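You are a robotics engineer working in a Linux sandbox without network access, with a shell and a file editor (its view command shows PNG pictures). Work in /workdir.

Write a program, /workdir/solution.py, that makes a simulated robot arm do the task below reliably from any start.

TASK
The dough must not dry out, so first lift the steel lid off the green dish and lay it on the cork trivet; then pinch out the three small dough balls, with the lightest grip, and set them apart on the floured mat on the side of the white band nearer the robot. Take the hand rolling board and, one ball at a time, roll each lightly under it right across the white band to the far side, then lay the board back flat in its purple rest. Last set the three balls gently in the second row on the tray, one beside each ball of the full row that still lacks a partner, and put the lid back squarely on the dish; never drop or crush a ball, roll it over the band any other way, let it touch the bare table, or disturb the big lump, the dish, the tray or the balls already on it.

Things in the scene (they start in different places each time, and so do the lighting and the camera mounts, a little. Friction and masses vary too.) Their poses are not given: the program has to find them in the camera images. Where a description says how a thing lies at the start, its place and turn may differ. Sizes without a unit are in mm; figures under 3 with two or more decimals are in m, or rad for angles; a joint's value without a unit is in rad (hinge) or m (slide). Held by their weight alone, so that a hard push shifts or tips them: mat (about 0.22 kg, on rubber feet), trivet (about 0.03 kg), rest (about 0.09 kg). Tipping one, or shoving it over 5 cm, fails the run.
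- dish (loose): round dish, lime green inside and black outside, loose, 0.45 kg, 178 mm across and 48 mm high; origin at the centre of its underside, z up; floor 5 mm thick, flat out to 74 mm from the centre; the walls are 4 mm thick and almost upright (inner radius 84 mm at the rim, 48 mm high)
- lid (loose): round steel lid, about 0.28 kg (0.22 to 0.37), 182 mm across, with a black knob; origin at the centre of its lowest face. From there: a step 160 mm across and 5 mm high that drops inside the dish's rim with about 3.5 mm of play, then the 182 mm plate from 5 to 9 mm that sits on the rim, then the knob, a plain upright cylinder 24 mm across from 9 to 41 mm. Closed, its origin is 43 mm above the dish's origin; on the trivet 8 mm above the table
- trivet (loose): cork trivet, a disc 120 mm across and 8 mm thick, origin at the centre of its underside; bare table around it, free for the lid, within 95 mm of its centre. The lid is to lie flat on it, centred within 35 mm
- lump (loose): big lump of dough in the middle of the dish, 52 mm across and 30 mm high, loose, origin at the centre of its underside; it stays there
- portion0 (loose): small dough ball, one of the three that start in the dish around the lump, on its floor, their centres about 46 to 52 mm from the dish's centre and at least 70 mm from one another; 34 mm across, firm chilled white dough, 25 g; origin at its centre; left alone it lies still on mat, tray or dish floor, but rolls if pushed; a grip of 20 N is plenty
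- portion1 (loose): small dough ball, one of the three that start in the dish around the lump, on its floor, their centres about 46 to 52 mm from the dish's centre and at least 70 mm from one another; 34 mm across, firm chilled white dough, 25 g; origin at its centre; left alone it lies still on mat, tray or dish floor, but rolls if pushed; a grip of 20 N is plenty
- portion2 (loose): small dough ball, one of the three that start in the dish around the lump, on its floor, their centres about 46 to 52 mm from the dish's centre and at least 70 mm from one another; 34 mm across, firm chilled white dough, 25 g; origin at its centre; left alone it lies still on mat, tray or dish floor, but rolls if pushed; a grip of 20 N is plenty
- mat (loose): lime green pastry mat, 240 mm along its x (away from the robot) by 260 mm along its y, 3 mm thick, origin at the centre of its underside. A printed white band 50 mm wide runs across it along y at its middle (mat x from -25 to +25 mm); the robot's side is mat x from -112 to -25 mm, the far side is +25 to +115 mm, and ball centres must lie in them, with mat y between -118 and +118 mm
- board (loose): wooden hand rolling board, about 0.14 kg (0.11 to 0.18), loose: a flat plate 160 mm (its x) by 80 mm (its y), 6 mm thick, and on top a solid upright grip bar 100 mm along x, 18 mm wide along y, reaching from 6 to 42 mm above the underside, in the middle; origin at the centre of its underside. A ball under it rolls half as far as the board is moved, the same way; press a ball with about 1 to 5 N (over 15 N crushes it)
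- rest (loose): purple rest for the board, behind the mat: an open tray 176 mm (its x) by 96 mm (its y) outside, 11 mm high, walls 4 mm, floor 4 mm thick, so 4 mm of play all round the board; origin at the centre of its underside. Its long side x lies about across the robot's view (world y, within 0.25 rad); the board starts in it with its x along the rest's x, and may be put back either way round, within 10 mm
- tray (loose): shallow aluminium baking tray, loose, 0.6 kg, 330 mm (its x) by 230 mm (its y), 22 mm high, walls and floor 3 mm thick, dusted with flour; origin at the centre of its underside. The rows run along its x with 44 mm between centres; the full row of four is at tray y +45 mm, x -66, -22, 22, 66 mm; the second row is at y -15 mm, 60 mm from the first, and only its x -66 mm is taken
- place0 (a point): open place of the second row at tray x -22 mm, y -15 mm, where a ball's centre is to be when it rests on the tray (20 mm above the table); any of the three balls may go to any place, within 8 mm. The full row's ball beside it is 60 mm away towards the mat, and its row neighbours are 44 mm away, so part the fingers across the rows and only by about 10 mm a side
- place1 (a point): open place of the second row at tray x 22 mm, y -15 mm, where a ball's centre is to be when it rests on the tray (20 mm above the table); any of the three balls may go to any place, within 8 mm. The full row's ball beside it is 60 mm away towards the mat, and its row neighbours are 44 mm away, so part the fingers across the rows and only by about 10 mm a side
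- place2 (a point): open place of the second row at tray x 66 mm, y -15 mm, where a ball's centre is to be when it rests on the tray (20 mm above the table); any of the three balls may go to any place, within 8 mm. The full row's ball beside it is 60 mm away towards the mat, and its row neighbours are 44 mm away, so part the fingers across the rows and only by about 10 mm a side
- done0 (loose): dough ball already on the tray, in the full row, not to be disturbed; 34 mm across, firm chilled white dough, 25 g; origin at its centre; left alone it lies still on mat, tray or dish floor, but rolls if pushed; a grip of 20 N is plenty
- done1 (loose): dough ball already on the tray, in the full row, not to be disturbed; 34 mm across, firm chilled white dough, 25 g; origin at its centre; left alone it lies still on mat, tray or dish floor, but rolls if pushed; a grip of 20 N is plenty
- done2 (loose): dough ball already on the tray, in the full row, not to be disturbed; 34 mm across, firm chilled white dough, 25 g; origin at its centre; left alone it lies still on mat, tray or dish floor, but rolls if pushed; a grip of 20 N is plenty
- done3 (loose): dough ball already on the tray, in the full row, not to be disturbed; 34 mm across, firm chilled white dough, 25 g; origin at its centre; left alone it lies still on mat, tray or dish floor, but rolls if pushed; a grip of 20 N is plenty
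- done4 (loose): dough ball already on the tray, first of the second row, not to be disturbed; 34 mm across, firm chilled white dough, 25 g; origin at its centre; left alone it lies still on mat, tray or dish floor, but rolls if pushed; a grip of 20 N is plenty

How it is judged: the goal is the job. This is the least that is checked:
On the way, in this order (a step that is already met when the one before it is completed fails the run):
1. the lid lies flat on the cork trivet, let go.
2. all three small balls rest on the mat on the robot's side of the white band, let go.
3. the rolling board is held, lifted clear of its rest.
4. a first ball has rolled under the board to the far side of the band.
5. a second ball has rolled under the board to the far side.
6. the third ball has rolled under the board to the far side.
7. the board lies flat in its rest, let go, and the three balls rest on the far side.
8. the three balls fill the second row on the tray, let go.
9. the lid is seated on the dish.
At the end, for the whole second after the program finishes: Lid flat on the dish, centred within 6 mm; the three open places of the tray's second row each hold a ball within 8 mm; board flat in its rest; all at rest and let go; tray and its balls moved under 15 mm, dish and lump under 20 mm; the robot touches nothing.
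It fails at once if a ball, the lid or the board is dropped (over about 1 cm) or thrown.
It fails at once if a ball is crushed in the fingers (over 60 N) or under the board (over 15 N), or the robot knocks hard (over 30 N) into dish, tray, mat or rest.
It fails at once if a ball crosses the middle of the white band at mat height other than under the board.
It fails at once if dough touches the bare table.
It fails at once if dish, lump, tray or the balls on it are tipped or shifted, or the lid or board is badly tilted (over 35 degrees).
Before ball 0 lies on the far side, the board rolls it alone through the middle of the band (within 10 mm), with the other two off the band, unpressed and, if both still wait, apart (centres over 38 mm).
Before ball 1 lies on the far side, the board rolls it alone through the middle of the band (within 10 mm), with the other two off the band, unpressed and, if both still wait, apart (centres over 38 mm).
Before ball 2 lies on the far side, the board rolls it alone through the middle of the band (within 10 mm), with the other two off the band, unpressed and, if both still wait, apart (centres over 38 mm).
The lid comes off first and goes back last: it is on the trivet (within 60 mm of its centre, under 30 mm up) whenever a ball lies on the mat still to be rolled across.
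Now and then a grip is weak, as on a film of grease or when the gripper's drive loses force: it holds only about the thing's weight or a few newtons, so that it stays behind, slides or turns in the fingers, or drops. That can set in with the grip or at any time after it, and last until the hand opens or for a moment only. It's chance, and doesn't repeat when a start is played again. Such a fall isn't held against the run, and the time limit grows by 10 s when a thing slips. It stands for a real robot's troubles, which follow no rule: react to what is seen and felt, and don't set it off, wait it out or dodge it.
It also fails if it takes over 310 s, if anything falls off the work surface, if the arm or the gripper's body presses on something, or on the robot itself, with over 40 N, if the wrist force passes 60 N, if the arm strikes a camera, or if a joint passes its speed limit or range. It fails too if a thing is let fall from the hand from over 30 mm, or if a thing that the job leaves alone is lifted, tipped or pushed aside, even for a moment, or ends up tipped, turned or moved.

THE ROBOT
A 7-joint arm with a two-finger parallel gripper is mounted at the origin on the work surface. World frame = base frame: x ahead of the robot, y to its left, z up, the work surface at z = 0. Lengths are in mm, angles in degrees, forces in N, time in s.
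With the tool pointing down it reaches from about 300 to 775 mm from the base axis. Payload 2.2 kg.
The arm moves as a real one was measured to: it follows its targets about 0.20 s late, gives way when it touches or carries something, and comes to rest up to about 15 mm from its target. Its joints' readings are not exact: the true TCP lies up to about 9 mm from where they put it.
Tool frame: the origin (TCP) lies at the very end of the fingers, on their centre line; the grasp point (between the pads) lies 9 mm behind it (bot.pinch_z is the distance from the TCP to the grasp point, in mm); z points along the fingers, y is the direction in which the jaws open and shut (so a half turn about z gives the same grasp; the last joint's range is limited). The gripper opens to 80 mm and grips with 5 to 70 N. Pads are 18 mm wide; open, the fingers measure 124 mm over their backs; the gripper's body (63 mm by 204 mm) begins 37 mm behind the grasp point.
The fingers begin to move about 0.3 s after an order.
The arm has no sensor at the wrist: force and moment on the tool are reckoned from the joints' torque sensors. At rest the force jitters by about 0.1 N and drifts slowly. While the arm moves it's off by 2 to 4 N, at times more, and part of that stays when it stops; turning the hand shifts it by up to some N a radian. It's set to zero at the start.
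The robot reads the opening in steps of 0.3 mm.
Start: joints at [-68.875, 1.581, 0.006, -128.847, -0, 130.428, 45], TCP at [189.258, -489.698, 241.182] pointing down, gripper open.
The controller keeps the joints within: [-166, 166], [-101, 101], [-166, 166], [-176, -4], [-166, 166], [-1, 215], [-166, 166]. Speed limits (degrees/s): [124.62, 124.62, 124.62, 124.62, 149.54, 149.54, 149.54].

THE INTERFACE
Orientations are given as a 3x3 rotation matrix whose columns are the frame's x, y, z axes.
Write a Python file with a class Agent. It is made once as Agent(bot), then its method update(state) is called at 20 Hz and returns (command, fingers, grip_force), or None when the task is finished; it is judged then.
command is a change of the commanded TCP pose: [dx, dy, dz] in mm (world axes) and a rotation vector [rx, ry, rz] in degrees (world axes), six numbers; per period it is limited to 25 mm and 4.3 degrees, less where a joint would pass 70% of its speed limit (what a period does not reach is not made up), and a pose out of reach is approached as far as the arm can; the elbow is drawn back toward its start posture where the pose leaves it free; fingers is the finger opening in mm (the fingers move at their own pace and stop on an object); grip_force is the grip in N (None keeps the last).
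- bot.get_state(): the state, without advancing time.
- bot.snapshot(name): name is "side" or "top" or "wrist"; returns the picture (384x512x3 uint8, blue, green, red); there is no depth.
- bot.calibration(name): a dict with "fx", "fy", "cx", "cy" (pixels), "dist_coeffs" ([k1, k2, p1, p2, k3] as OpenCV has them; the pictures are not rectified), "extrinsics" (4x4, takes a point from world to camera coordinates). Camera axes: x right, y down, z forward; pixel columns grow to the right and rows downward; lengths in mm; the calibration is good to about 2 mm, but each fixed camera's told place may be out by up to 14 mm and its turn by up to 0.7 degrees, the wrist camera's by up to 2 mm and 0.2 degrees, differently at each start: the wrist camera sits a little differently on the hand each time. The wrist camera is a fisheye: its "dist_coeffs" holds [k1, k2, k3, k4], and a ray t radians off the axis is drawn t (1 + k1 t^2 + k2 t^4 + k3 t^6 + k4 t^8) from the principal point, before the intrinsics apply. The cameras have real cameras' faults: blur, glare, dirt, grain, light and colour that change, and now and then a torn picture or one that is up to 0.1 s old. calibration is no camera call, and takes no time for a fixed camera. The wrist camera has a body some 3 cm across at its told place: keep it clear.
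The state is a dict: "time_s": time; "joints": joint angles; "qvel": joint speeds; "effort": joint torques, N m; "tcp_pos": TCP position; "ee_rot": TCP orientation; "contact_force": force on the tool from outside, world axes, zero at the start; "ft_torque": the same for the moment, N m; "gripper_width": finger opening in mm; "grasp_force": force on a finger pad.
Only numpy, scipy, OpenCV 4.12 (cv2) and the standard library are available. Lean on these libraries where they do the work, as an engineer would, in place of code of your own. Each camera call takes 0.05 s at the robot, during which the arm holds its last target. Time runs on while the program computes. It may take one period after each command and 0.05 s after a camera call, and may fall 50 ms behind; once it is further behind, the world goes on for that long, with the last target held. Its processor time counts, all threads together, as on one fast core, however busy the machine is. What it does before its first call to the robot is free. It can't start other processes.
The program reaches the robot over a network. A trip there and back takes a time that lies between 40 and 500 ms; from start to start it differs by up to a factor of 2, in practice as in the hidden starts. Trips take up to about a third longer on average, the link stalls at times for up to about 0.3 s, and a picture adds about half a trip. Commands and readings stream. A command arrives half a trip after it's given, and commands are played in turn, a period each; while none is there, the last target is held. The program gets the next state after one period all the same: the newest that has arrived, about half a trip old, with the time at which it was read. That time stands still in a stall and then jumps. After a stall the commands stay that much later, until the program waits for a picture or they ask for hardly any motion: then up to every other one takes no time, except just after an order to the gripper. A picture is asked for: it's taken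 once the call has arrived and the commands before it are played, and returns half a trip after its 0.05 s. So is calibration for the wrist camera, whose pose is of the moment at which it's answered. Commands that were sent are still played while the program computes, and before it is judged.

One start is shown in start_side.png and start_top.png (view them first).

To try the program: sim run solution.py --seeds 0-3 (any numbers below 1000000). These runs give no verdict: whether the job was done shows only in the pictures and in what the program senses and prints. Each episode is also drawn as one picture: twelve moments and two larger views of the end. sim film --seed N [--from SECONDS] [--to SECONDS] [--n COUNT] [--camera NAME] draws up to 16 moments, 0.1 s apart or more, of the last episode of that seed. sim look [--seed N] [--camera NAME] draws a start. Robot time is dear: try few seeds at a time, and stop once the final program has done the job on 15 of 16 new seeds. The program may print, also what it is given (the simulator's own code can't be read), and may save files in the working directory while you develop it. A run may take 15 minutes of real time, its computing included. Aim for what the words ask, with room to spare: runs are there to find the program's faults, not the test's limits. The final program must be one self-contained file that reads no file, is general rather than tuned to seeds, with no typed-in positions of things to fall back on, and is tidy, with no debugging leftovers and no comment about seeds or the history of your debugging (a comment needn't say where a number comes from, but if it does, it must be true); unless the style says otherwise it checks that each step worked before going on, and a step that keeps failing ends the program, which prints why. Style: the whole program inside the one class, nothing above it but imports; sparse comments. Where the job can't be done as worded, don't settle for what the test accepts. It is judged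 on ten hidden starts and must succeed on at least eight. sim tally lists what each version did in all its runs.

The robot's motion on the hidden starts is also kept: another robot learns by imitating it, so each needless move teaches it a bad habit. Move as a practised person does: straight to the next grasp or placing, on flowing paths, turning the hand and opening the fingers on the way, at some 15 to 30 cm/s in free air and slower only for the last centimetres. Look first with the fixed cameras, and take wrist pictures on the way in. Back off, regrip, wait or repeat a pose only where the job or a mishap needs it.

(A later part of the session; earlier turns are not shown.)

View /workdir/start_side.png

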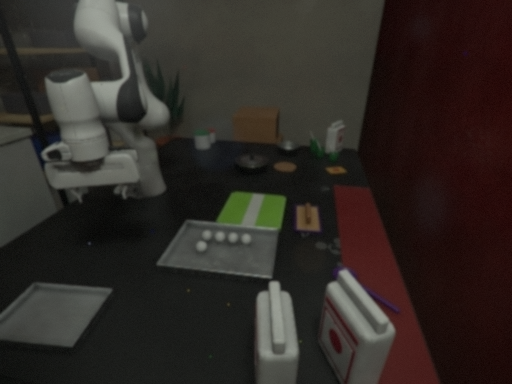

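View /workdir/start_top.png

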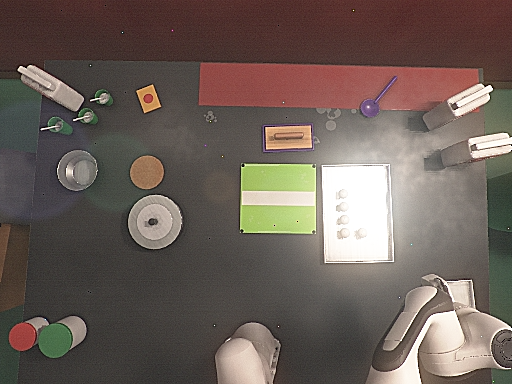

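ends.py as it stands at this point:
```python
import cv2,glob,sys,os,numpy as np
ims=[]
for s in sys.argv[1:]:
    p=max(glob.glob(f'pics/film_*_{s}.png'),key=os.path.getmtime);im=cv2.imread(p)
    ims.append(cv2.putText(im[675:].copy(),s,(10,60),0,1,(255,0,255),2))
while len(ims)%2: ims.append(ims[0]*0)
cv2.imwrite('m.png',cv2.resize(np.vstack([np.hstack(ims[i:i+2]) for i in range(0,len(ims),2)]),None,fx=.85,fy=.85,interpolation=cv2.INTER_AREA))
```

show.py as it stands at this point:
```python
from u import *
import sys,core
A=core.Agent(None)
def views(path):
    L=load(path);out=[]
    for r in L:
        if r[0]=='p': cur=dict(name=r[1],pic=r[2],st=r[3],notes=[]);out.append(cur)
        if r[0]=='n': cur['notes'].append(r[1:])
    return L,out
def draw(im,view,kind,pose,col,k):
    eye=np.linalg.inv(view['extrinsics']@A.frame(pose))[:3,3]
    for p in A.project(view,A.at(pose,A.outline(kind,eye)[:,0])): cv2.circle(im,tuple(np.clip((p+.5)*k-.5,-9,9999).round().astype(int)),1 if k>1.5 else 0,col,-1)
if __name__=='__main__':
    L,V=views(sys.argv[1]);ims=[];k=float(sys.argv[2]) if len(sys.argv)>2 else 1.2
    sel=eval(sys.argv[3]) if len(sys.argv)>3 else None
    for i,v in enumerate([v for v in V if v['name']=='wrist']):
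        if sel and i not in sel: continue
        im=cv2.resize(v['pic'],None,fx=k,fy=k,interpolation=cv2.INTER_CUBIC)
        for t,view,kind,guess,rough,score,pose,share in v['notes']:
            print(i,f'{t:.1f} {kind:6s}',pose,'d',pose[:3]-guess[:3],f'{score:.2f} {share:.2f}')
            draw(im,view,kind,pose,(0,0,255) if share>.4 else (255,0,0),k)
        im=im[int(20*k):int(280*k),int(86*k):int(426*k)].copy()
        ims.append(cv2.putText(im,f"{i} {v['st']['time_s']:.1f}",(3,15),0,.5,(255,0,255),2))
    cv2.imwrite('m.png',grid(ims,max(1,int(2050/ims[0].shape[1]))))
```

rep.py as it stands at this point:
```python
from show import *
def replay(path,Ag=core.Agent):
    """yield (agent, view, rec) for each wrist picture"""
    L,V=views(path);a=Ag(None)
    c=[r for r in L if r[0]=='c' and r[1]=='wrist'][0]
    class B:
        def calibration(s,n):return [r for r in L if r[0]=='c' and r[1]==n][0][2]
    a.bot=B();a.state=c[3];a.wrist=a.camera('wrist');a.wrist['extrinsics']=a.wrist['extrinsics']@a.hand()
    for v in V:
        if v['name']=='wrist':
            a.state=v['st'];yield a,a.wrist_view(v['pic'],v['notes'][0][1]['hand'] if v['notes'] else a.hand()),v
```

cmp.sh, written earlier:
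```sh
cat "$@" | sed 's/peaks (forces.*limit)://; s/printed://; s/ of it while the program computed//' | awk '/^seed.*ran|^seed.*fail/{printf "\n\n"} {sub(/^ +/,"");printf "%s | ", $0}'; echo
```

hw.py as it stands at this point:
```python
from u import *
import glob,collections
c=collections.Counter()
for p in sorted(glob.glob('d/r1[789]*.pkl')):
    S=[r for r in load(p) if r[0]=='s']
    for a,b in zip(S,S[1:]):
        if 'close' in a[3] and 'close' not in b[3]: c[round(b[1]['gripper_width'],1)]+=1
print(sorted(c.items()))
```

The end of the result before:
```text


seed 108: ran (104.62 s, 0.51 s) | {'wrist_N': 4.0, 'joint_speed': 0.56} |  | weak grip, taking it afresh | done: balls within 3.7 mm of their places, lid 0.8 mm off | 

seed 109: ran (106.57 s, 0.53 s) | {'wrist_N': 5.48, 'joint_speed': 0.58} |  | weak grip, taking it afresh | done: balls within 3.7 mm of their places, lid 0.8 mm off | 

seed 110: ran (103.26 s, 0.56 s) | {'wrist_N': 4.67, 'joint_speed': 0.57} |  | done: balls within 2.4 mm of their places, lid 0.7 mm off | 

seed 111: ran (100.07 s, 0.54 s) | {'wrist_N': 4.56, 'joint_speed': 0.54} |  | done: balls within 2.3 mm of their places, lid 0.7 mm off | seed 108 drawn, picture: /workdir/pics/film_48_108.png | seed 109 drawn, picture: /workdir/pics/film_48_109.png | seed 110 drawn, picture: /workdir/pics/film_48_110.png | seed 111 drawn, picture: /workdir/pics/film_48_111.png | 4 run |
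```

```bash
cd /workdir && sim run solution.py --seeds 112-115 > f4.txt; sh cmp.sh f4.txt; python3 ends.py 108 109 110 111 112 113 114 115; sim tally; sim film --seed 113 --from 40 --to 62 --n 16 --camera side
```

View /workdir/m.png

```text


seed 112: ran (100.95 s, 0.5 s) | {'wrist_N': 5.72, 'joint_speed': 0.56} |  | weak grip, taking it afresh | done: balls within 2.8 mm of their places, lid 0.6 mm off | 

seed 113: ran (102.3 s, 0.57 s) | {'wrist_N': 3.89, 'joint_speed': 0.5} |  | weak grip, taking it afresh | weak grip, taking it afresh | done: balls within 4.3 mm of their places, lid 1.4 mm off | 

seed 114: ran (100.17 s, 0.52 s) | {'wrist_N': 4.56, 'joint_speed': 0.57} |  | done: balls within 1.5 mm of their places, lid 1.1 mm off | 

seed 115: ran (101.37 s, 0.5 s) | {'wrist_N': 4.81, 'joint_speed': 0.52} |  | done: balls within 3.7 mm of their places, lid 0.8 mm off | seed 112 drawn, picture: /workdir/pics/film_52_112.png | seed 113 drawn, picture: /workdir/pics/film_52_113.png | seed 114 drawn, picture: /workdir/pics/film_52_114.png | seed 115 drawn, picture: /workdir/pics/film_52_115.png | 4 run | 
versions 1-12: 22 runs
version 13, inj12.py: 1 runs, on seeds 12; peak wrist force 7 N, highest fall 39 mm, largest shift of a thing to be left alone 8 mm
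version 14, inj13.py: 1 runs, on seeds 13; peak wrist force 5 N, highest fall 40 mm, largest shift of a thing to be left alone 0 mm
version 15, inj15.py: 1 runs, on seeds 15; peak wrist force 5 N, highest fall 45 mm, largest shift of a thing to be left alone 0 mm
version 16, inj14.py: 1 runs, on seeds 14; peak wrist force 8 N, highest fall 44 mm, largest shift of a thing to be left alone 0 mm
version 17, inj12.py: 1 runs, on seeds 12; peak wrist force 4 N, highest fall 24 mm, largest shift of a thing to be left alone 62 mm
version 18, inj16.py: 1 runs, on seeds 16; peak wrist force 5 N, highest fall 38 mm, largest shift of a thing to be left alone 282 mm
version 19, inj17.py: 1 runs, on seeds 17; peak wrist force 5 N, highest fall 42 mm, largest shift of a thing to be left alone 0 mm
version 20, inj14.py: 1 runs, on seeds 14; peak wrist force 4 N, highest fall 1 mm, largest shift of a thing to be left alone 0 mm
version 21, inj18.py: 1 runs, on seeds 18; peak wrist force 17 N, highest fall 36 mm, largest shift of a thing to be left alone 0 mm
version 22, inj16.py: 1 runs, on seeds 16; peak wrist force 6 N, highest fall 38 mm, largest shift of a thing to be left alone 1 mm
version 23, dev.py: 4 runs, on seeds 19-22; peak wrist force 5 N, highest fall 0 mm, largest shift of a thing to be left alone 0 mm
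version 24, solution.py as it stands: 16 runs, on seeds 100-115; peak wrist force 8 N, highest fall 8 mm, largest shift of a thing to be left alone 70 mm
picture: /workdir/pics/part_4_113.png
```

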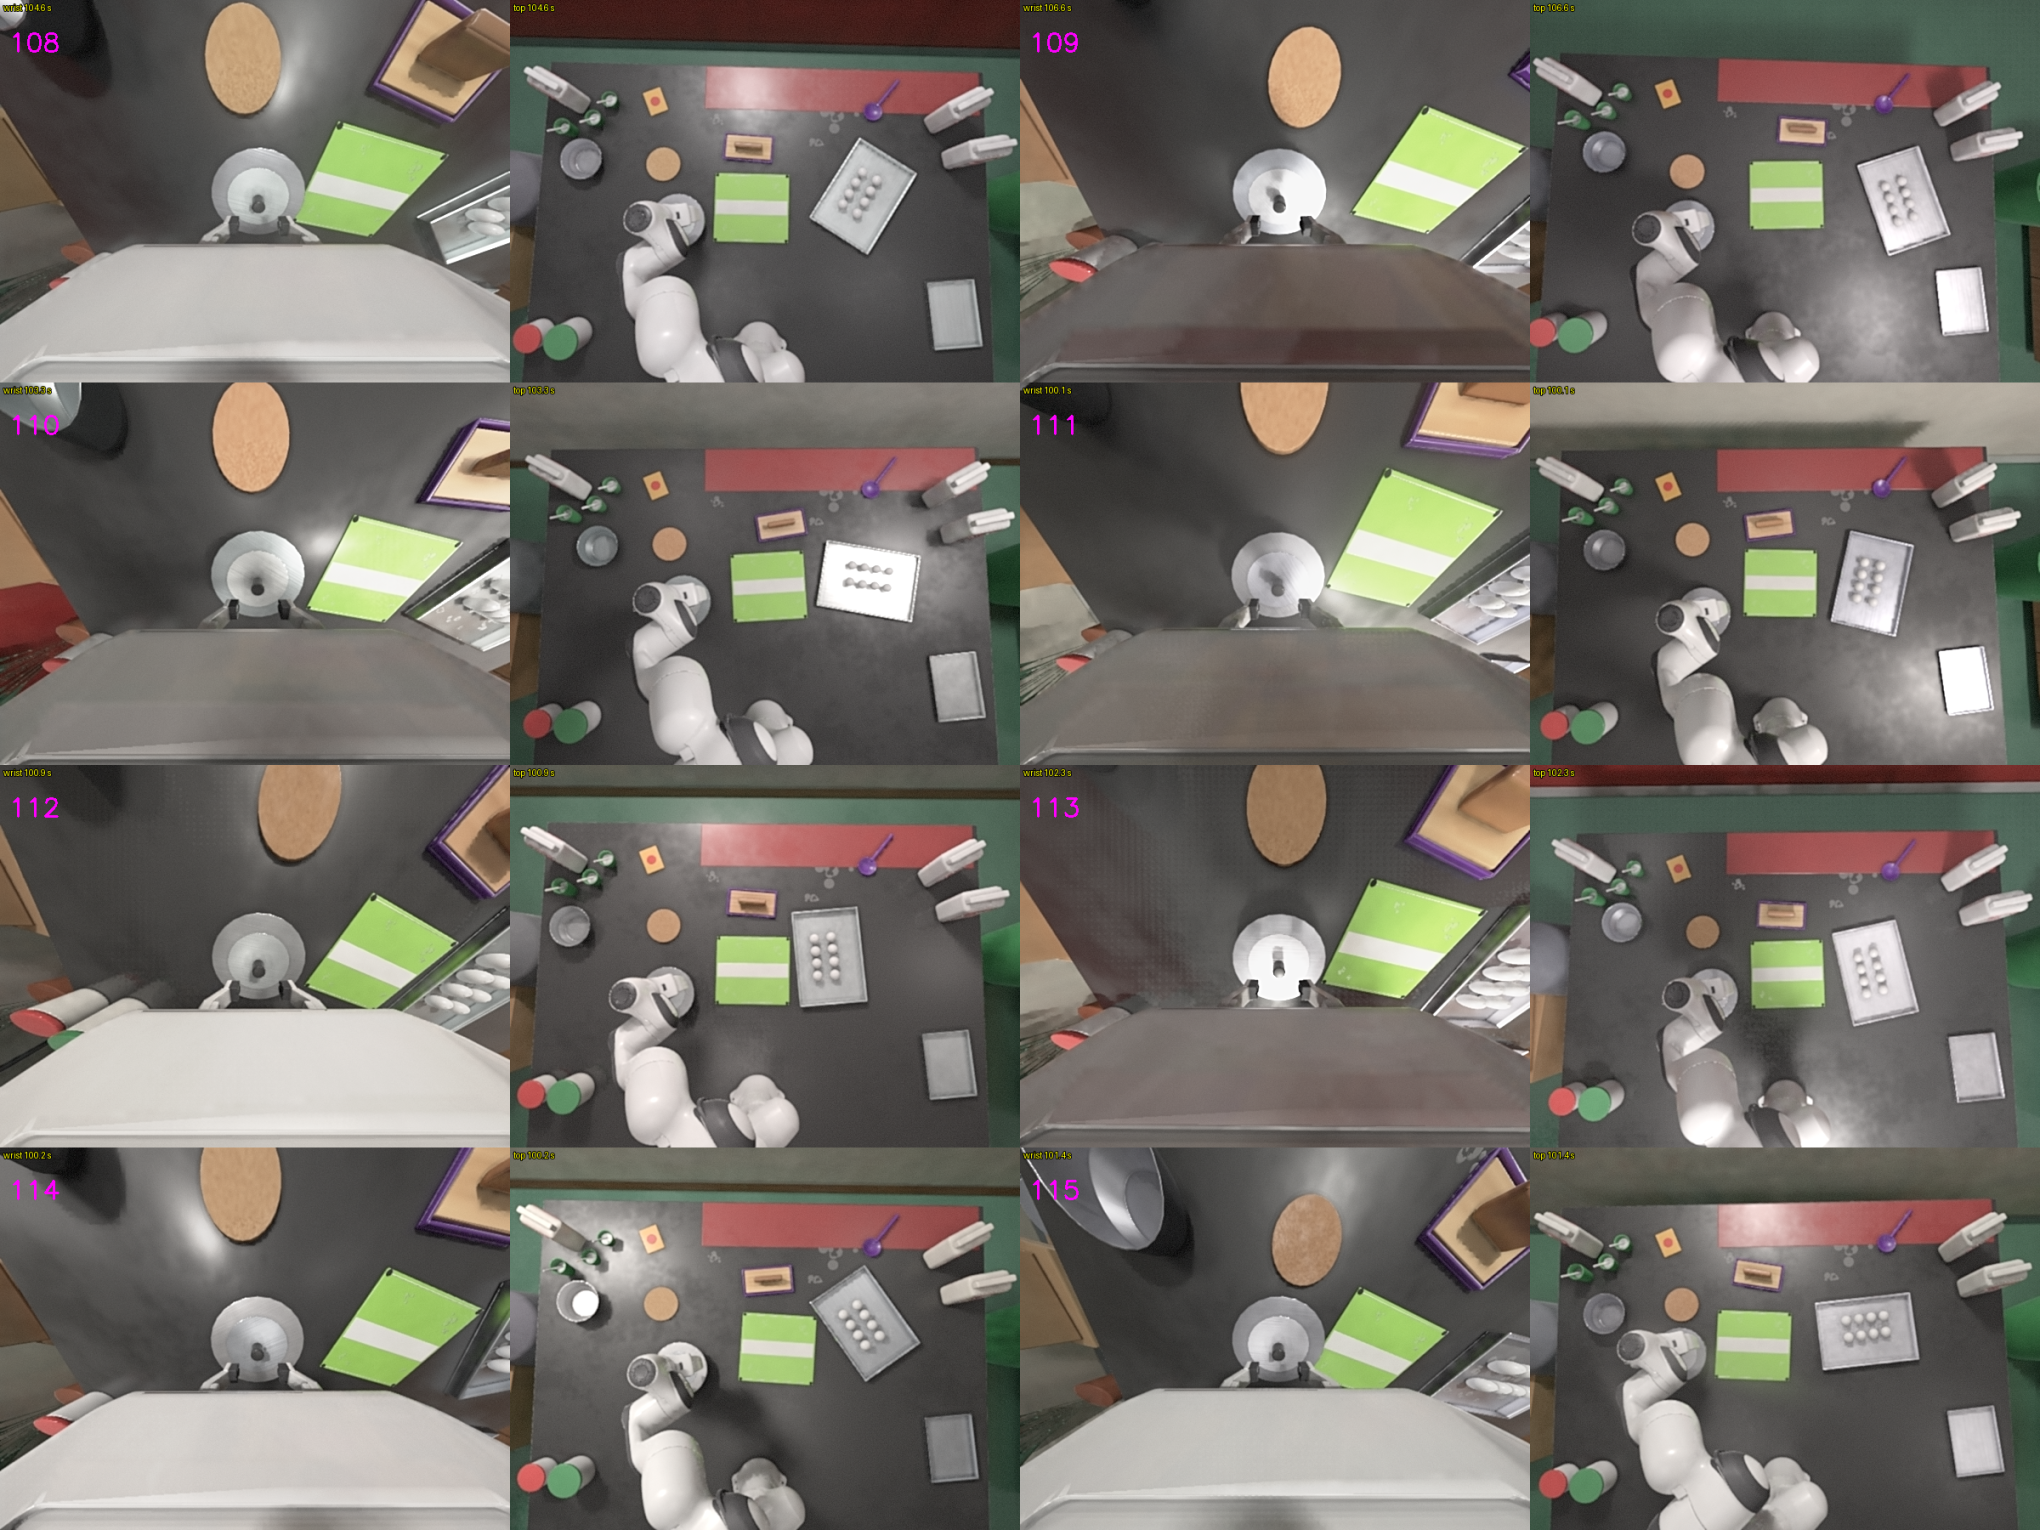

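```bash
cd /workdir && sim film --seed 100 --from 0 --to 15 --n 16 --camera top; sim film --seed 100 --from 90 --to 100 --n 12 --camera top; cat f1.txt | head -8
```

View /workdir/pics/film_40_100.png

```text
picture: /workdir/pics/part_5_100.png
picture: /workdir/pics/part_6_100.png
seed 100: ran (103.59 s, 0.45 s of it while the program computed)
  peaks (forces smoothed over 0.04 s; joint_speed as a share of its limit): {'wrist_N': 7.92, 'joint_speed': 0.56}
  printed:
    done: balls within 2.4 mm of their places, lid 1.7 mm off
seed 101: ran (103.42 s, 0.55 s of it while the program computed)
  peaks (forces smoothed over 0.04 s; joint_speed as a share of its limit): {'wrist_N': 4.71, 'joint_speed': 0.53}
  printed:
    weak grip, taking it afresh
```

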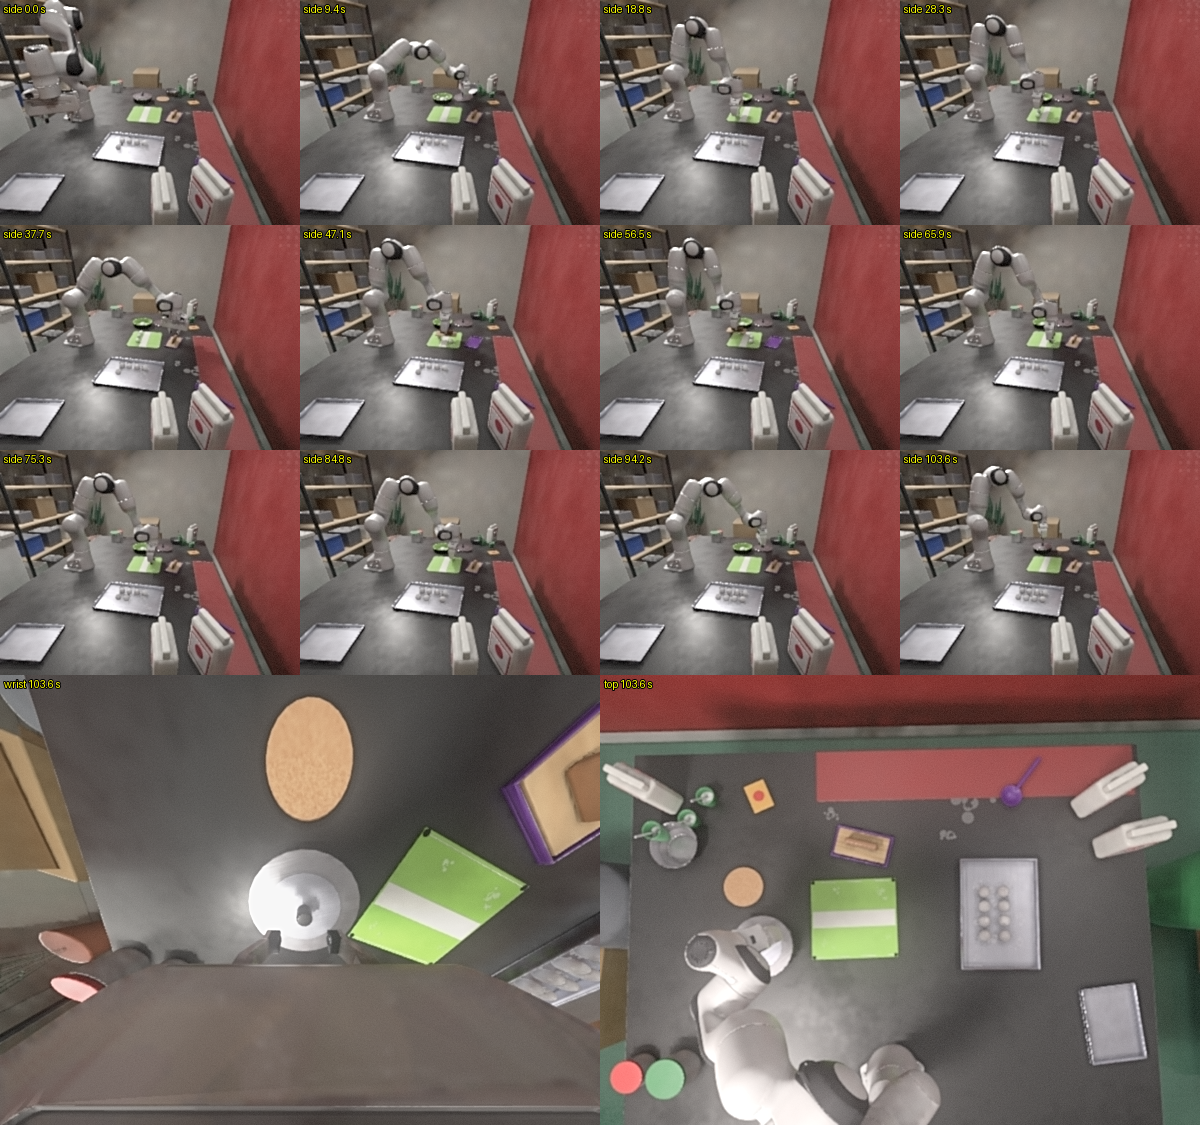

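View /workdir/pics/part_5_100.png

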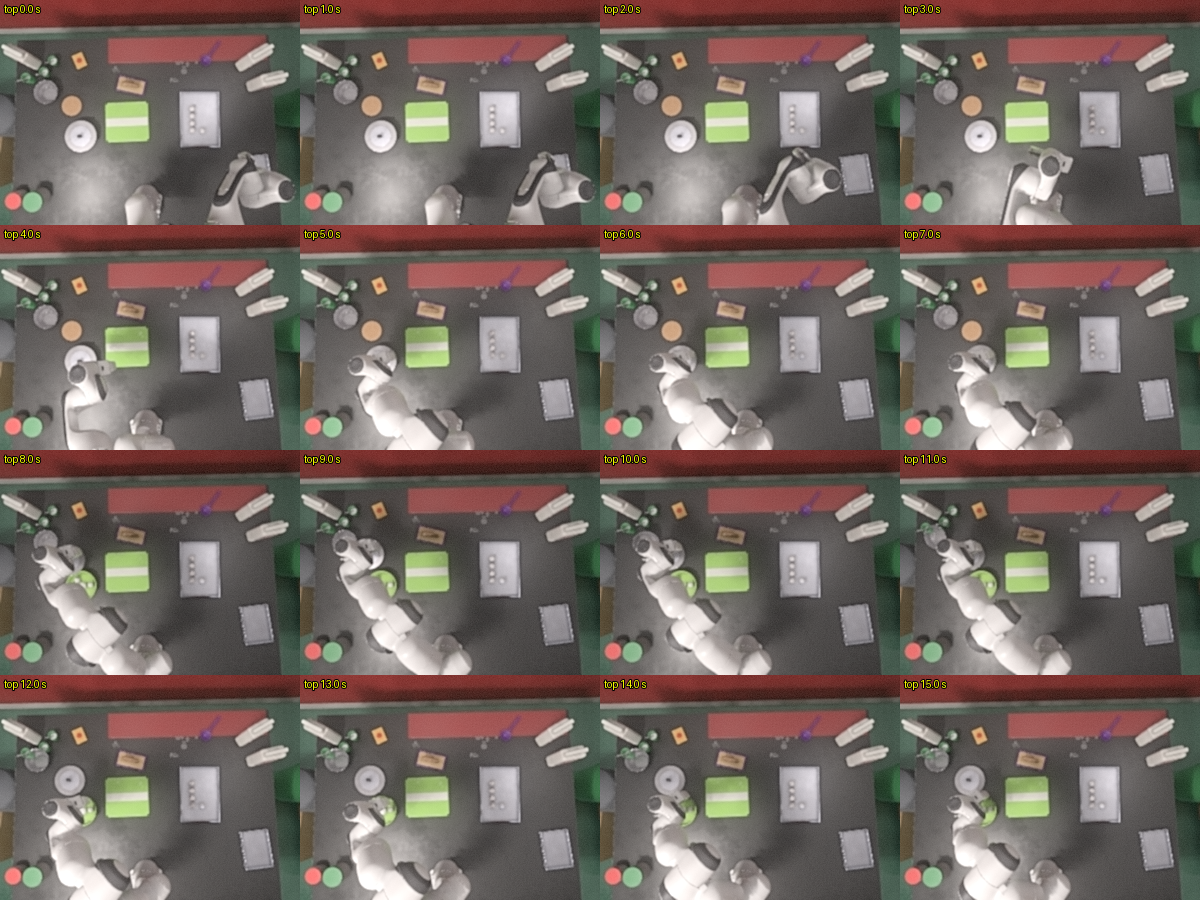

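```bash
cd /workdir && sim film --seed 100 --from 8.2 --to 11.2 --n 12 --camera wrist; sim film --seed 100 --from 8.8 --to 10.6 --n 4 --camera side; cat top.py; cat u.py
```

View /workdir/pics/part_7_100.png

View /workdir/pics/part_8_100.png

```text
picture: /workdir/pics/part_7_100.png
picture: /workdir/pics/part_8_100.png
import pickle,glob,numpy as np,cv2,time
D=pickle.load(open(glob.glob('d/p0_*.pkl')[0],'rb'))
cal=D['caltop']
K=np.array([[cal['fx'],0,cal['cx']],[0,cal['fy'],cal['cy']],[0,0,1]]);Dc=np.array(cal['dist_coeffs']);E=cal['extrinsics']
RES=4.;X0,Y0=150,-750;NX,NY=200,350
def ortho(img,z):
    H=E[:3]@np.array([[RES,0,X0],[0,RES,Y0],[0,0,z],[0,0,1]])
    m=cv2.initUndistortRectifyMap(K,Dc,np.linalg.inv(H),np.eye(3),(NX,NY),cv2.CV_32FC1)
    return cv2.remap(img,*m,cv2.INTER_LINEAR)
def edges(im,soft):
    gx=cv2.Sobel(im,cv2.CV_32F,1,0)/8;gy=cv2.Sobel(im,cv2.CV_32F,0,1)/8
    if im.ndim==2: gx=gx[...,None];gy=gy[...,None]
    a=(gx*gx).mean(2);b=(gy*gy).mean(2);c=(gx*gy).mean(2)
    return np.dstack([a-b,2*c])/(a+b+soft**2)[...,None]
def shape(size,yaw,n):
    x,y=np.meshgrid(*[(np.arange(n)-n//2)*RES]*2)
    c,s=np.cos(yaw),np.sin(yaw)
    d=np.hypot(x,y)-size[0]/2 if len(size)==1 else np.maximum(abs(c*x+s*y)-size[0]/2,abs(c*y-s*x)-size[1]/2)
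    return np.clip(.5-d/RES/1.5,0,1).astype(np.float32)
def find(img,z,size,yaws,tint,hole=None):
    im=ortho(img,z)
    ed=edges(im,5)
    f=tint(*cv2.split(im))
    n=int(np.hypot.reduce(size)/RES/2+5)*2+1
    best=(-9,)
    for yaw in yaws:
        m=shape(size,yaw,n)
        t=edges(m*255,30); t/=np.abs(np.hypot(t[...,0],t[...,1])).sum()
        ring=shape(np.add(size,32),yaw,n)-m
        sc=cv2.matchTemplate(ed,t,cv2.TM_CCORR)+cv2.matchTemplate(f,m/m.sum()-ring/ring.sum(),cv2.TM_CCORR)
        _,v,_,l=cv2.minMaxLoc(sc)
        if v>best[0]: best=(v,X0+(l[0]+n//2)*RES,Y0+(l[1]+n//2)*RES,yaw,sc,l)
    sc=best[4].copy();cv2.circle(sc,best[5],15,-9,-1)
    return best[:4]+(sc.max(),)
O={'mat':(3,(240,260),np.radians(np.arange(-12,13,2)),lambda b,g,r:np.clip((g-b-np.maximum(r-g,0))/60,0,1)),
'rest':(10,(172,92),np.radians(np.arange(72,109,3)),lambda b,g,r:np.clip((r-b-2*np.maximum(g-r,0))/80,0,.5)),
'trivet':(8,(120,),[0],lambda b,g,r:np.clip(np.minimum(r-g+10,g-b)/50,0,.5)),
'lid':(52,(182,),[0],lambda b,g,r:np.clip(np.minimum(np.minimum(b,g),r)/400,0,1)),
'tray':(22,(330,230),np.radians(np.arange(-90,90,3)),lambda b,g,r:np.minimum(np.minimum(b,g),r)/400)}
out=[]
for s in range(72):
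    raw=cv2.imread(f'd/looktop_{s}.png');img=cv2.GaussianBlur(raw.astype(np.float32),(0,0),.8)
    t=time.process_time();line=''
    for k,(z,size,yaws,tint) in O.items():
        v,x,y,yaw,v2=find(img,z,size,yaws,tint)
        line+=f' {k} {x:.0f},{y:.0f},{np.degrees(yaw):.0f} [{v:.2f}/{v2:.2f}]'
        if len(size)==1: a=np.linspace(0,6.28,30);P=np.c_[np.cos(a),np.sin(a)]*size[0]/2
        else: P=np.array([[1,1],[1,-1],[-1,-1],[-1,1]])*np.array(size)/2
        P=P@np.array([[np.cos(yaw),np.sin(yaw)],[-np.sin(yaw),np.cos(yaw)]])+[x,y]
        uv=cv2.projectPoints(np.c_[P,np.full(len(P),z)],cv2.Rodrigues(E[:3,:3])[0],E[:3,3],K,Dc)[0]
        cv2.polylines(raw,[np.round(uv).astype(np.int32)],True,(0,0,255),1)
    print(s,line,round(time.process_time()-t,2));out.append(raw[100:290,100:450])
for k in range(2):
    cv2.imwrite(f'm{k}.png',np.vstack([np.hstack(out[36*k+j*6:36*k+j*6+6]) for j in range(6)]))
import pickle,numpy as np,cv2
from scipy.spatial.transform import Rotation as Rot
np.set_printoptions(precision=1,suppress=True,linewidth=200)
def load(p):
    f=open(p,'rb');o=[]
    while 1:
        try:o.append(pickle.load(f))
        except Exception:return o
def grid(ims,n):
    ims=list(ims)
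    while len(ims)%n: ims.append(ims[0]*0)
    return np.vstack([np.hstack(ims[i:i+n]) for i in range(0,len(ims),n)])
```

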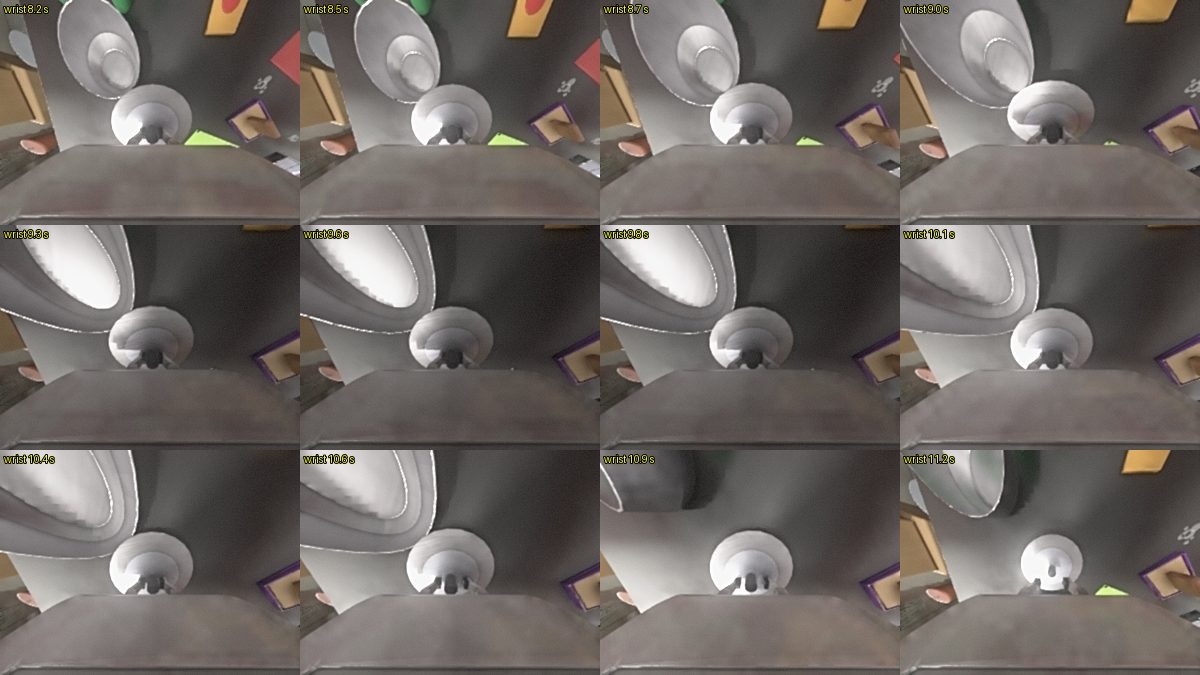

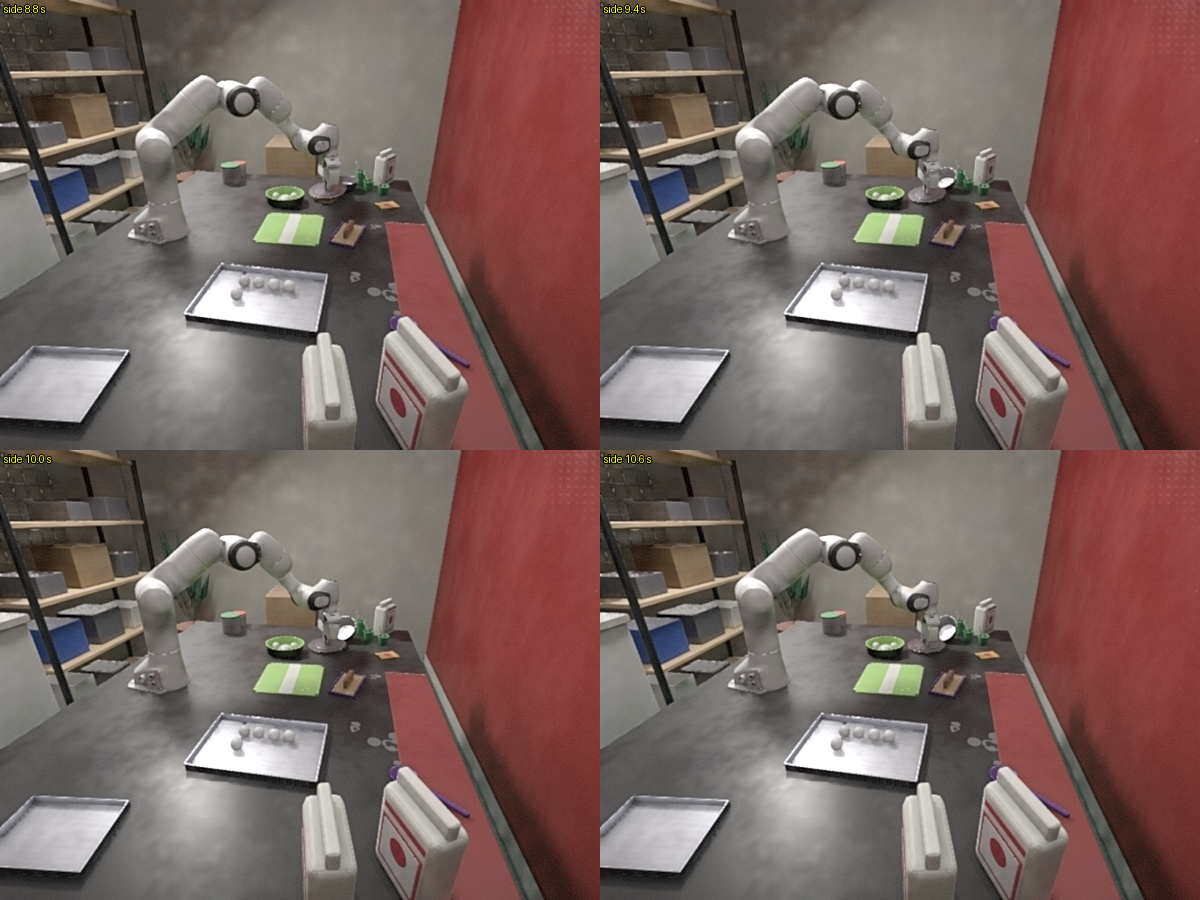

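```bash
cd /workdir && cat > bowl.py <<'EOF'
from show import *
import glob,pickle
cal=pickle.load(open(glob.glob('d/p0_*.pkl')[0],'rb'))['caltop']
class B:
    def calibration(s,n): return cal
A.bot=B()
# bowl size from a wrist view
from rep import replay
A.SHAPES=dict(A.SHAPES)
out=[];ims=[]
for s in range(72):
    raw=cv2.imread(f'd/looktop_{s}.png');v=dict(A.camera('top'),image=cv2.GaussianBlur(raw.astype(np.float32),(0,0),.8))
    A.scan(v,("mat","rest","tray","trivet","lid"))
    tr=A.fit(v,'trivet',A.trivet,[4,4,0,0,0,0],(2,2))[0]; lid=A.fit(v,'lid',A.lid,[4,4,0,0,0,0],(2,2))[0]
    best=None
    for d in (132,140,148,156):
        A.SHAPES['bowl']=((d,),60,3)
        p,sc=A.find(v,'bowl',np.r_[620,600,0,0,0,0.],(110,90))
        if best is None or sc>best[1]: best=p,sc,d
    p,sc,d=best
    a=A.bearing(tr-lid);b=A.bearing(p-tr)
    out.append([s,*tr[:2],A.gap(tr,lid)-88.5,a,*p[:2],d,A.gap(p,tr)-72,b,A.gap(tr,A.rest),A.bearing(A.mat-tr)])
    for q in A.project(v,A.at(p,A.round_edge(d/2,60,60,(0,0),30)[:,0])): cv2.circle(raw,tuple(q.round().astype(int)),0,(0,0,255))
    ims.append(raw[100:260,20:200])
out=np.array(out);np.save('d/bowl.npy',out)
print('seed trivet dishgap dir bowl d bowlgap dir restdist matdir')
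print(out[np.argsort(out[:,8])][:24].round(0).astype(int)); print(np.percentile(out,[0,10,50,90,100],axis=0).round(0))
cv2.imwrite('m.png',grid(ims,11))
EOF
python3 bowl.py
```

View /workdir/m.png

```text
seed trivet dishgap dir bowl d bowlgap dir restdist matdir
[[  12  588  433  136   23  587  597  140   92   90  496 -103]
 [  44  547  420  123   29  602  579  132   96   71  527 -102]
 [  21  559  439  126   43  569  609  148   99   87  415 -106]
 [  37  514  429   77 -131  614  573  140  103   55  512  -98]
 [  65  618  391  162   28  677  567  140  114   71  418 -112]
 [  29  592  359  158   27  590  549  132  118   91  376 -110]
 [  58  573  386  140   25  608  573  132  118   79  428 -110]
 [  16  570  350  129   37  551  543  132  121   96  369 -102]
 [   9  584  396  133   28  569  591  140  123   94  396 -112]
 [  46  608  395  139   43  596  591  140  125   93  422 -105]
 [  14  647  382  153   31  683  576  140  125   79  408 -108]
 [  24  584  355  128   30  593  552  132  125   87  416 -109]
 [  42  633  400  126   30  623  600  148  128   93  331 -113]
 [  60  643  363  130    9  608  564  140  132  100  402 -112]
 [  17  592  371  108   45  611  576  140  134   85  477 -103]
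 [   0  601  384  124   28  605  591  140  135   89  422 -107]
 [  56  580  377  122   39  587  585  132  136   88  367 -103]
 [  45  588  393  136   28  596  603  140  139   88  473 -107]
 [  47  617  374   89    6  605  585  140  139   93  328 -108]
 [  50  625  369  122   10  596  588  140  149   98  350 -116]
 [  18  604  334  105   23  674  543  132  149   71  406 -112]
 [  10  649  377  140   30  629  600  140  152   95  468 -111]
 [   8  604  391   91   14  650  612  140  154   78  302 -115]
 [   2  601  346  131   22  641  573  132  158   80  505 -105]]
[[   0.  514.  247.   77. -131.  551.  543.  132.   92.   55.  289. -122.]
 [   7.  581.  278.   98.    7.  572.  558.  132.  122.   80.  314. -118.]
 [  36.  610.  348.  138.   17.  602.  591.  140.  174.   93.  378. -112.]
 [  64.  652.  399.  163.   30.  644.  633.  140.  239.   98.  466. -103.]
 [  71.  681.  439.  182.   45.  683.  675.  148.  289.  104.  527.  -98.]]
```

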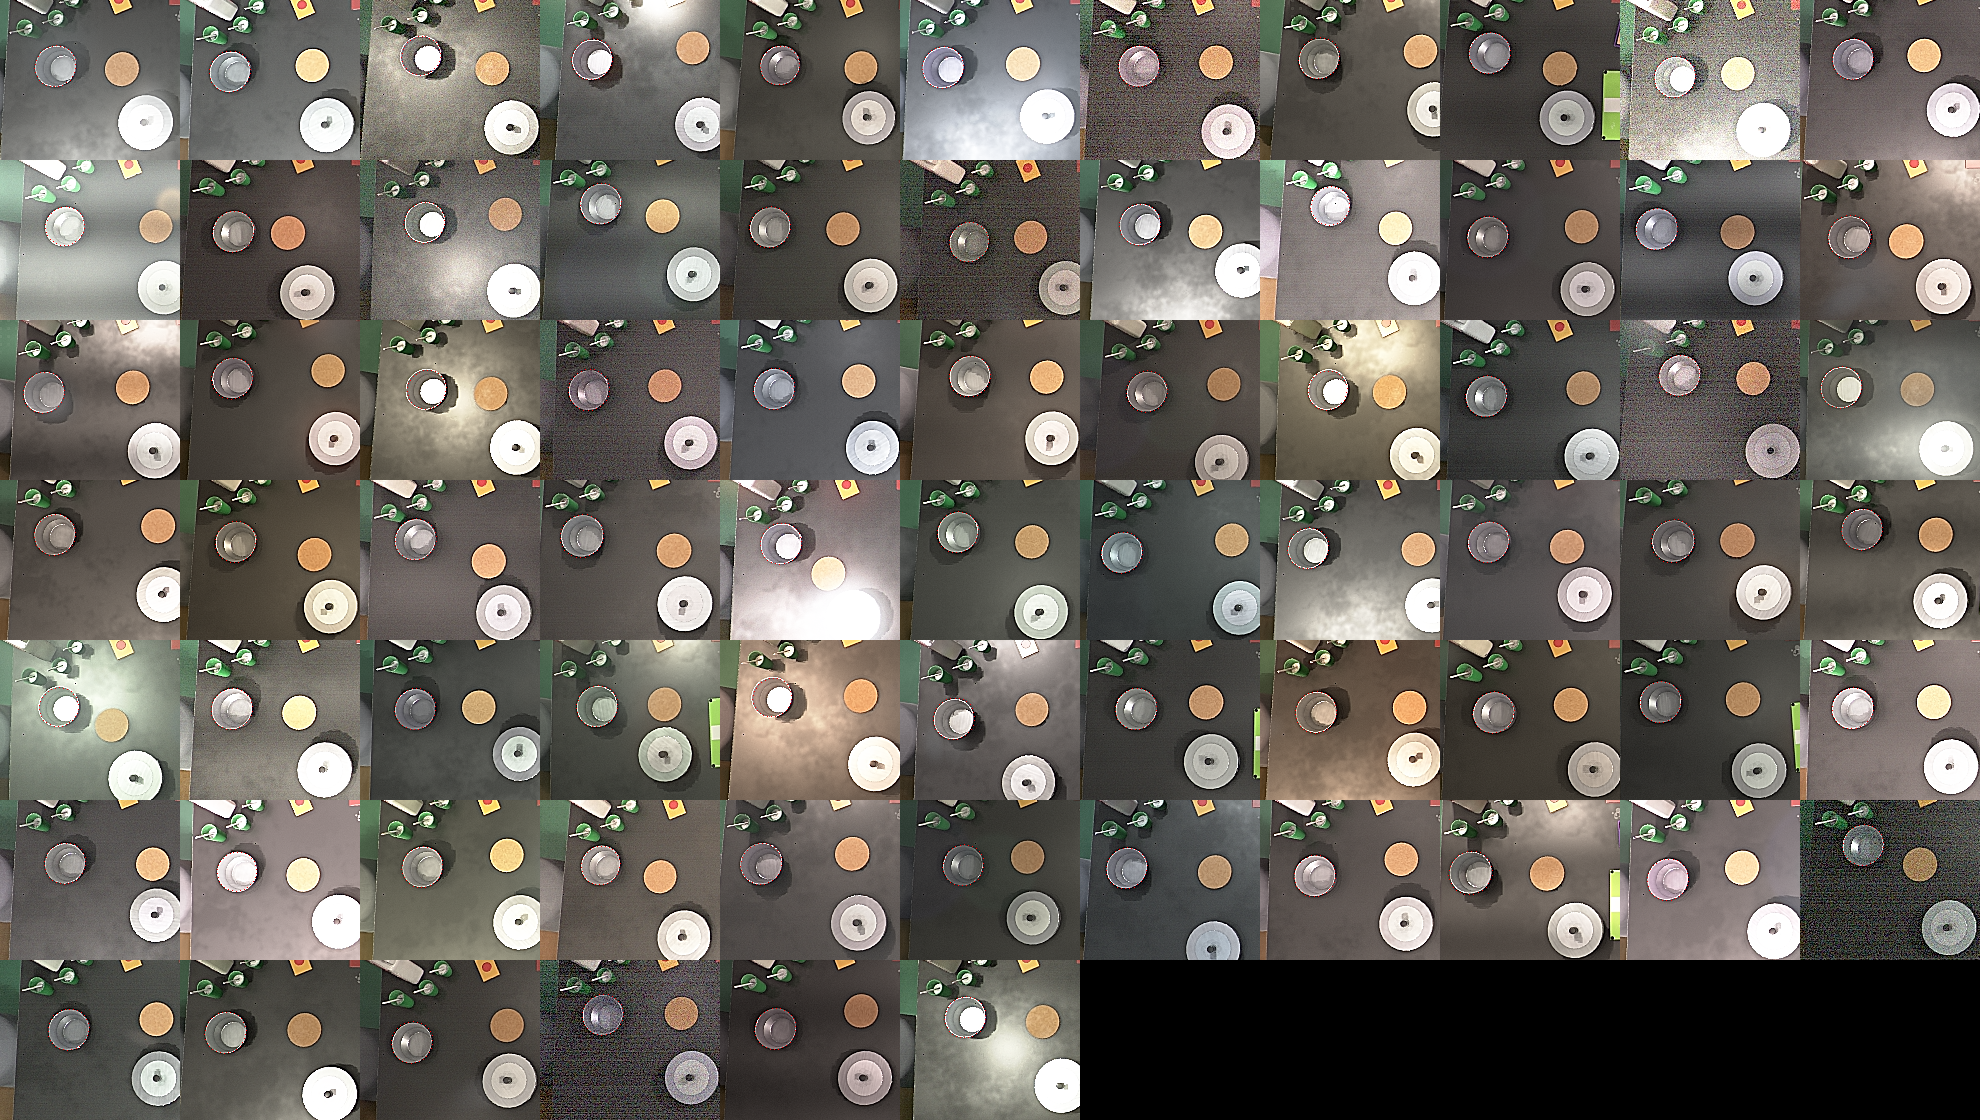

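```bash
cd /workdir && cat > triv.py <<'EOF'
from rep import *
import glob
from scipy.optimize import least_squares
for path in sorted(glob.glob('d/r1[789]*.pkl')):
    L,V=views(path)
    N=[n for v in V for n in v['notes']]
    tv=[n for n in N if n[2]=='trivet']; lids=[n for n in N if n[2]=='lid']
    far=[n for n in lids if n[0]<16 and n[6][2]<20 and 90<n[1]['hand'][2,3]<100 and A.gap(n[6],n[1]['hand'][:3,3])>150]
    hov=[n for n in lids if n[0]>60 and n[6][2]<16 and A.gap(n[6],n[1]['hand'][:3,3])<15]
    if not(tv and far and hov): continue
    class B:
        def calibration(s,n):return [r for r in L if r[0]=='c' and r[1]==n][0][2]
    A.bot=B();im=np.median([v['pic'] for v in V if v['name']=='top'][:3],axis=0).astype(np.float32)
    v=dict(A.camera('top'),image=cv2.GaussianBlur(im,(0,0),.8))
    un=A.scan(v,("mat","rest","tray","trivet","lid"))
    tr=A.fit(v,'trivet',A.trivet,[5,5,0,4,0,0],(4,2))[0]; lid=A.fit(v,'lid',A.lid,[5,5,0,4,0,0],(4,2))[0]
    bias=(far[-1][6]-hov[0][6])[:2]; true=tv[0][6][:2]-bias; l0=lids[0][6]
    u=(true-l0[:2])/np.linalg.norm(true-l0[:2]); M=np.array([u,[-u[1],u[0]]])
    print(path[2:-4],un,'wrist err (radial,left)',M@bias,'top fit err',M@((l0+tr-lid)[:2]-true),'top grid err',M@((l0+A.trivet-A.lid)[:2]-true))
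# bowl rim from seed 12's views
vs=[v for a,v,rec in replay('d/r18375291.pkl')][:6]
A.SHAPES=dict(A.SHAPES)
for z in (40,50,60,70,80):
    r=[]
    for v in vs:
        best=max(((A.SHAPES.__setitem__('bowl',((d,),z+2,2)),A.find(v,'bowl',np.r_[590,600,0,0,0,0.],(70,70)),d)[1:] for d in range(110,175,5)),key=lambda x:x[0][1])
        r.append(f'{best[0][0][0]:.0f},{best[0][0][1]:.0f} d{best[1]} {best[0][1]:.2f}')
    print(z,' | '.join(r))
print([v['hand'][:3,3].round() for v in vs])
EOF
python3 triv.py
```

```text
r17180579 [] wrist err (radial,left) [2.3 8.5] top fit err [-5.8  5.4] top grid err [-8.2  3.5]
r17519192 [] wrist err (radial,left) [1.  7.3] top fit err [-0.4  5.8] top grid err [-2.1  3.5]
r17519731 [] wrist err (radial,left) [0.9 6.4] top fit err [-5.1  4.2] top grid err [-3.6  6.1]
r17519954 [] wrist err (radial,left) [0.8 8.1] top fit err [-3.1  4. ] top grid err [-7.1  2.6]
r17519988 [] wrist err (radial,left) [1.6 6.3] top fit err [-3.   2.2] top grid err [-2.1  1.8]
r18039156 [] wrist err (radial,left) [ 3.2 10.1] top fit err [-1.9  5.6] top grid err [-3.3  6. ]
r18039497 ['lid'] wrist err (radial,left) [0.6 6.6] top fit err [-351.2   -9. ] top grid err [-349.9  -12. ]
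r18039501 [] wrist err (radial,left) [0.  8.8] top fit err [-10.1   4.8] top grid err [-10.1   5.6]
r18375180 [] wrist err (radial,left) [ 1.4 10. ] top fit err [-4.1  6.5] top grid err [-5.8  4.4]
r18763104 [] wrist err (radial,left) [1.9 7.2] top fit err [-2.5  4.7] top grid err [-5.7  5.7]
r19055018 [] wrist err (radial,left) [2.8 5.3] top fit err [-2.3  3.1] top grid err [-5.   1.4]
r19055388 [] wrist err (radial,left) [3.1 7.6] top fit err [-3.6  6.3] top grid err [-4.3  6.3]
r19342030 [] wrist err (radial,left) [3.1 7. ] top fit err [-2.6  1.8] top grid err [-1.7 -0.4]
r19343507 [] wrist err (radial,left) [1.4 6.6] top fit err [-3.8  4.9] top grid err [-2.6  2.9]
r19664327 [] wrist err (radial,left) [2.6 9.2] top fit err [-2.9  4.7] top grid err [-3.6  1.9]
r19664835 [] wrist err (radial,left) [1.3 7.9] top fit err [-4.9  8.3] top grid err [-5.3  6.3]
r19665442 [] wrist err (radial,left) [3.3 6.9] top fit err [2.5 3.6] top grid err [3.2 3.6]
r19665815 [] wrist err (radial,left) [1.7 7.1] top fit err [-1.6  4.8] top grid err [0.5 3.3]
40 594,640 d160 0.99 | 600,656 d170 0.50 | 598,656 d170 0.47 | 574,622 d155 1.00 | 570,632 d160 0.95 | 564,652 d170 0.36
50 584,624 d150 0.99 | 586,632 d155 0.49 | 588,632 d160 0.46 | 576,614 d145 1.05 | 574,620 d150 0.96 | 568,630 d155 0.46
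60 574,608 d140 0.99 | 572,608 d140 0.49 | 574,608 d145 0.46 | 580,606 d140 0.99 | 578,608 d135 0.91 | 578,606 d130 0.45
70 564,592 d130 0.98 | 558,584 d125 0.48 | 560,584 d130 0.45 | 582,598 d130 1.04 | 582,596 d125 0.96 | 586,586 d110 0.48
80 554,576 d120 0.98 | 544,560 d110 0.47 | 546,560 d115 0.44 | 584,590 d125 0.99 | 586,586 d115 0.94 | 654,640 d110 0.28
[array([369., 353., 110.]), array([374., 347.,  64.]), array([376., 348.,  65.]), array([560., 429., 155.]), array([560., 445.,  87.]), array([561., 449.,  30.])]
```

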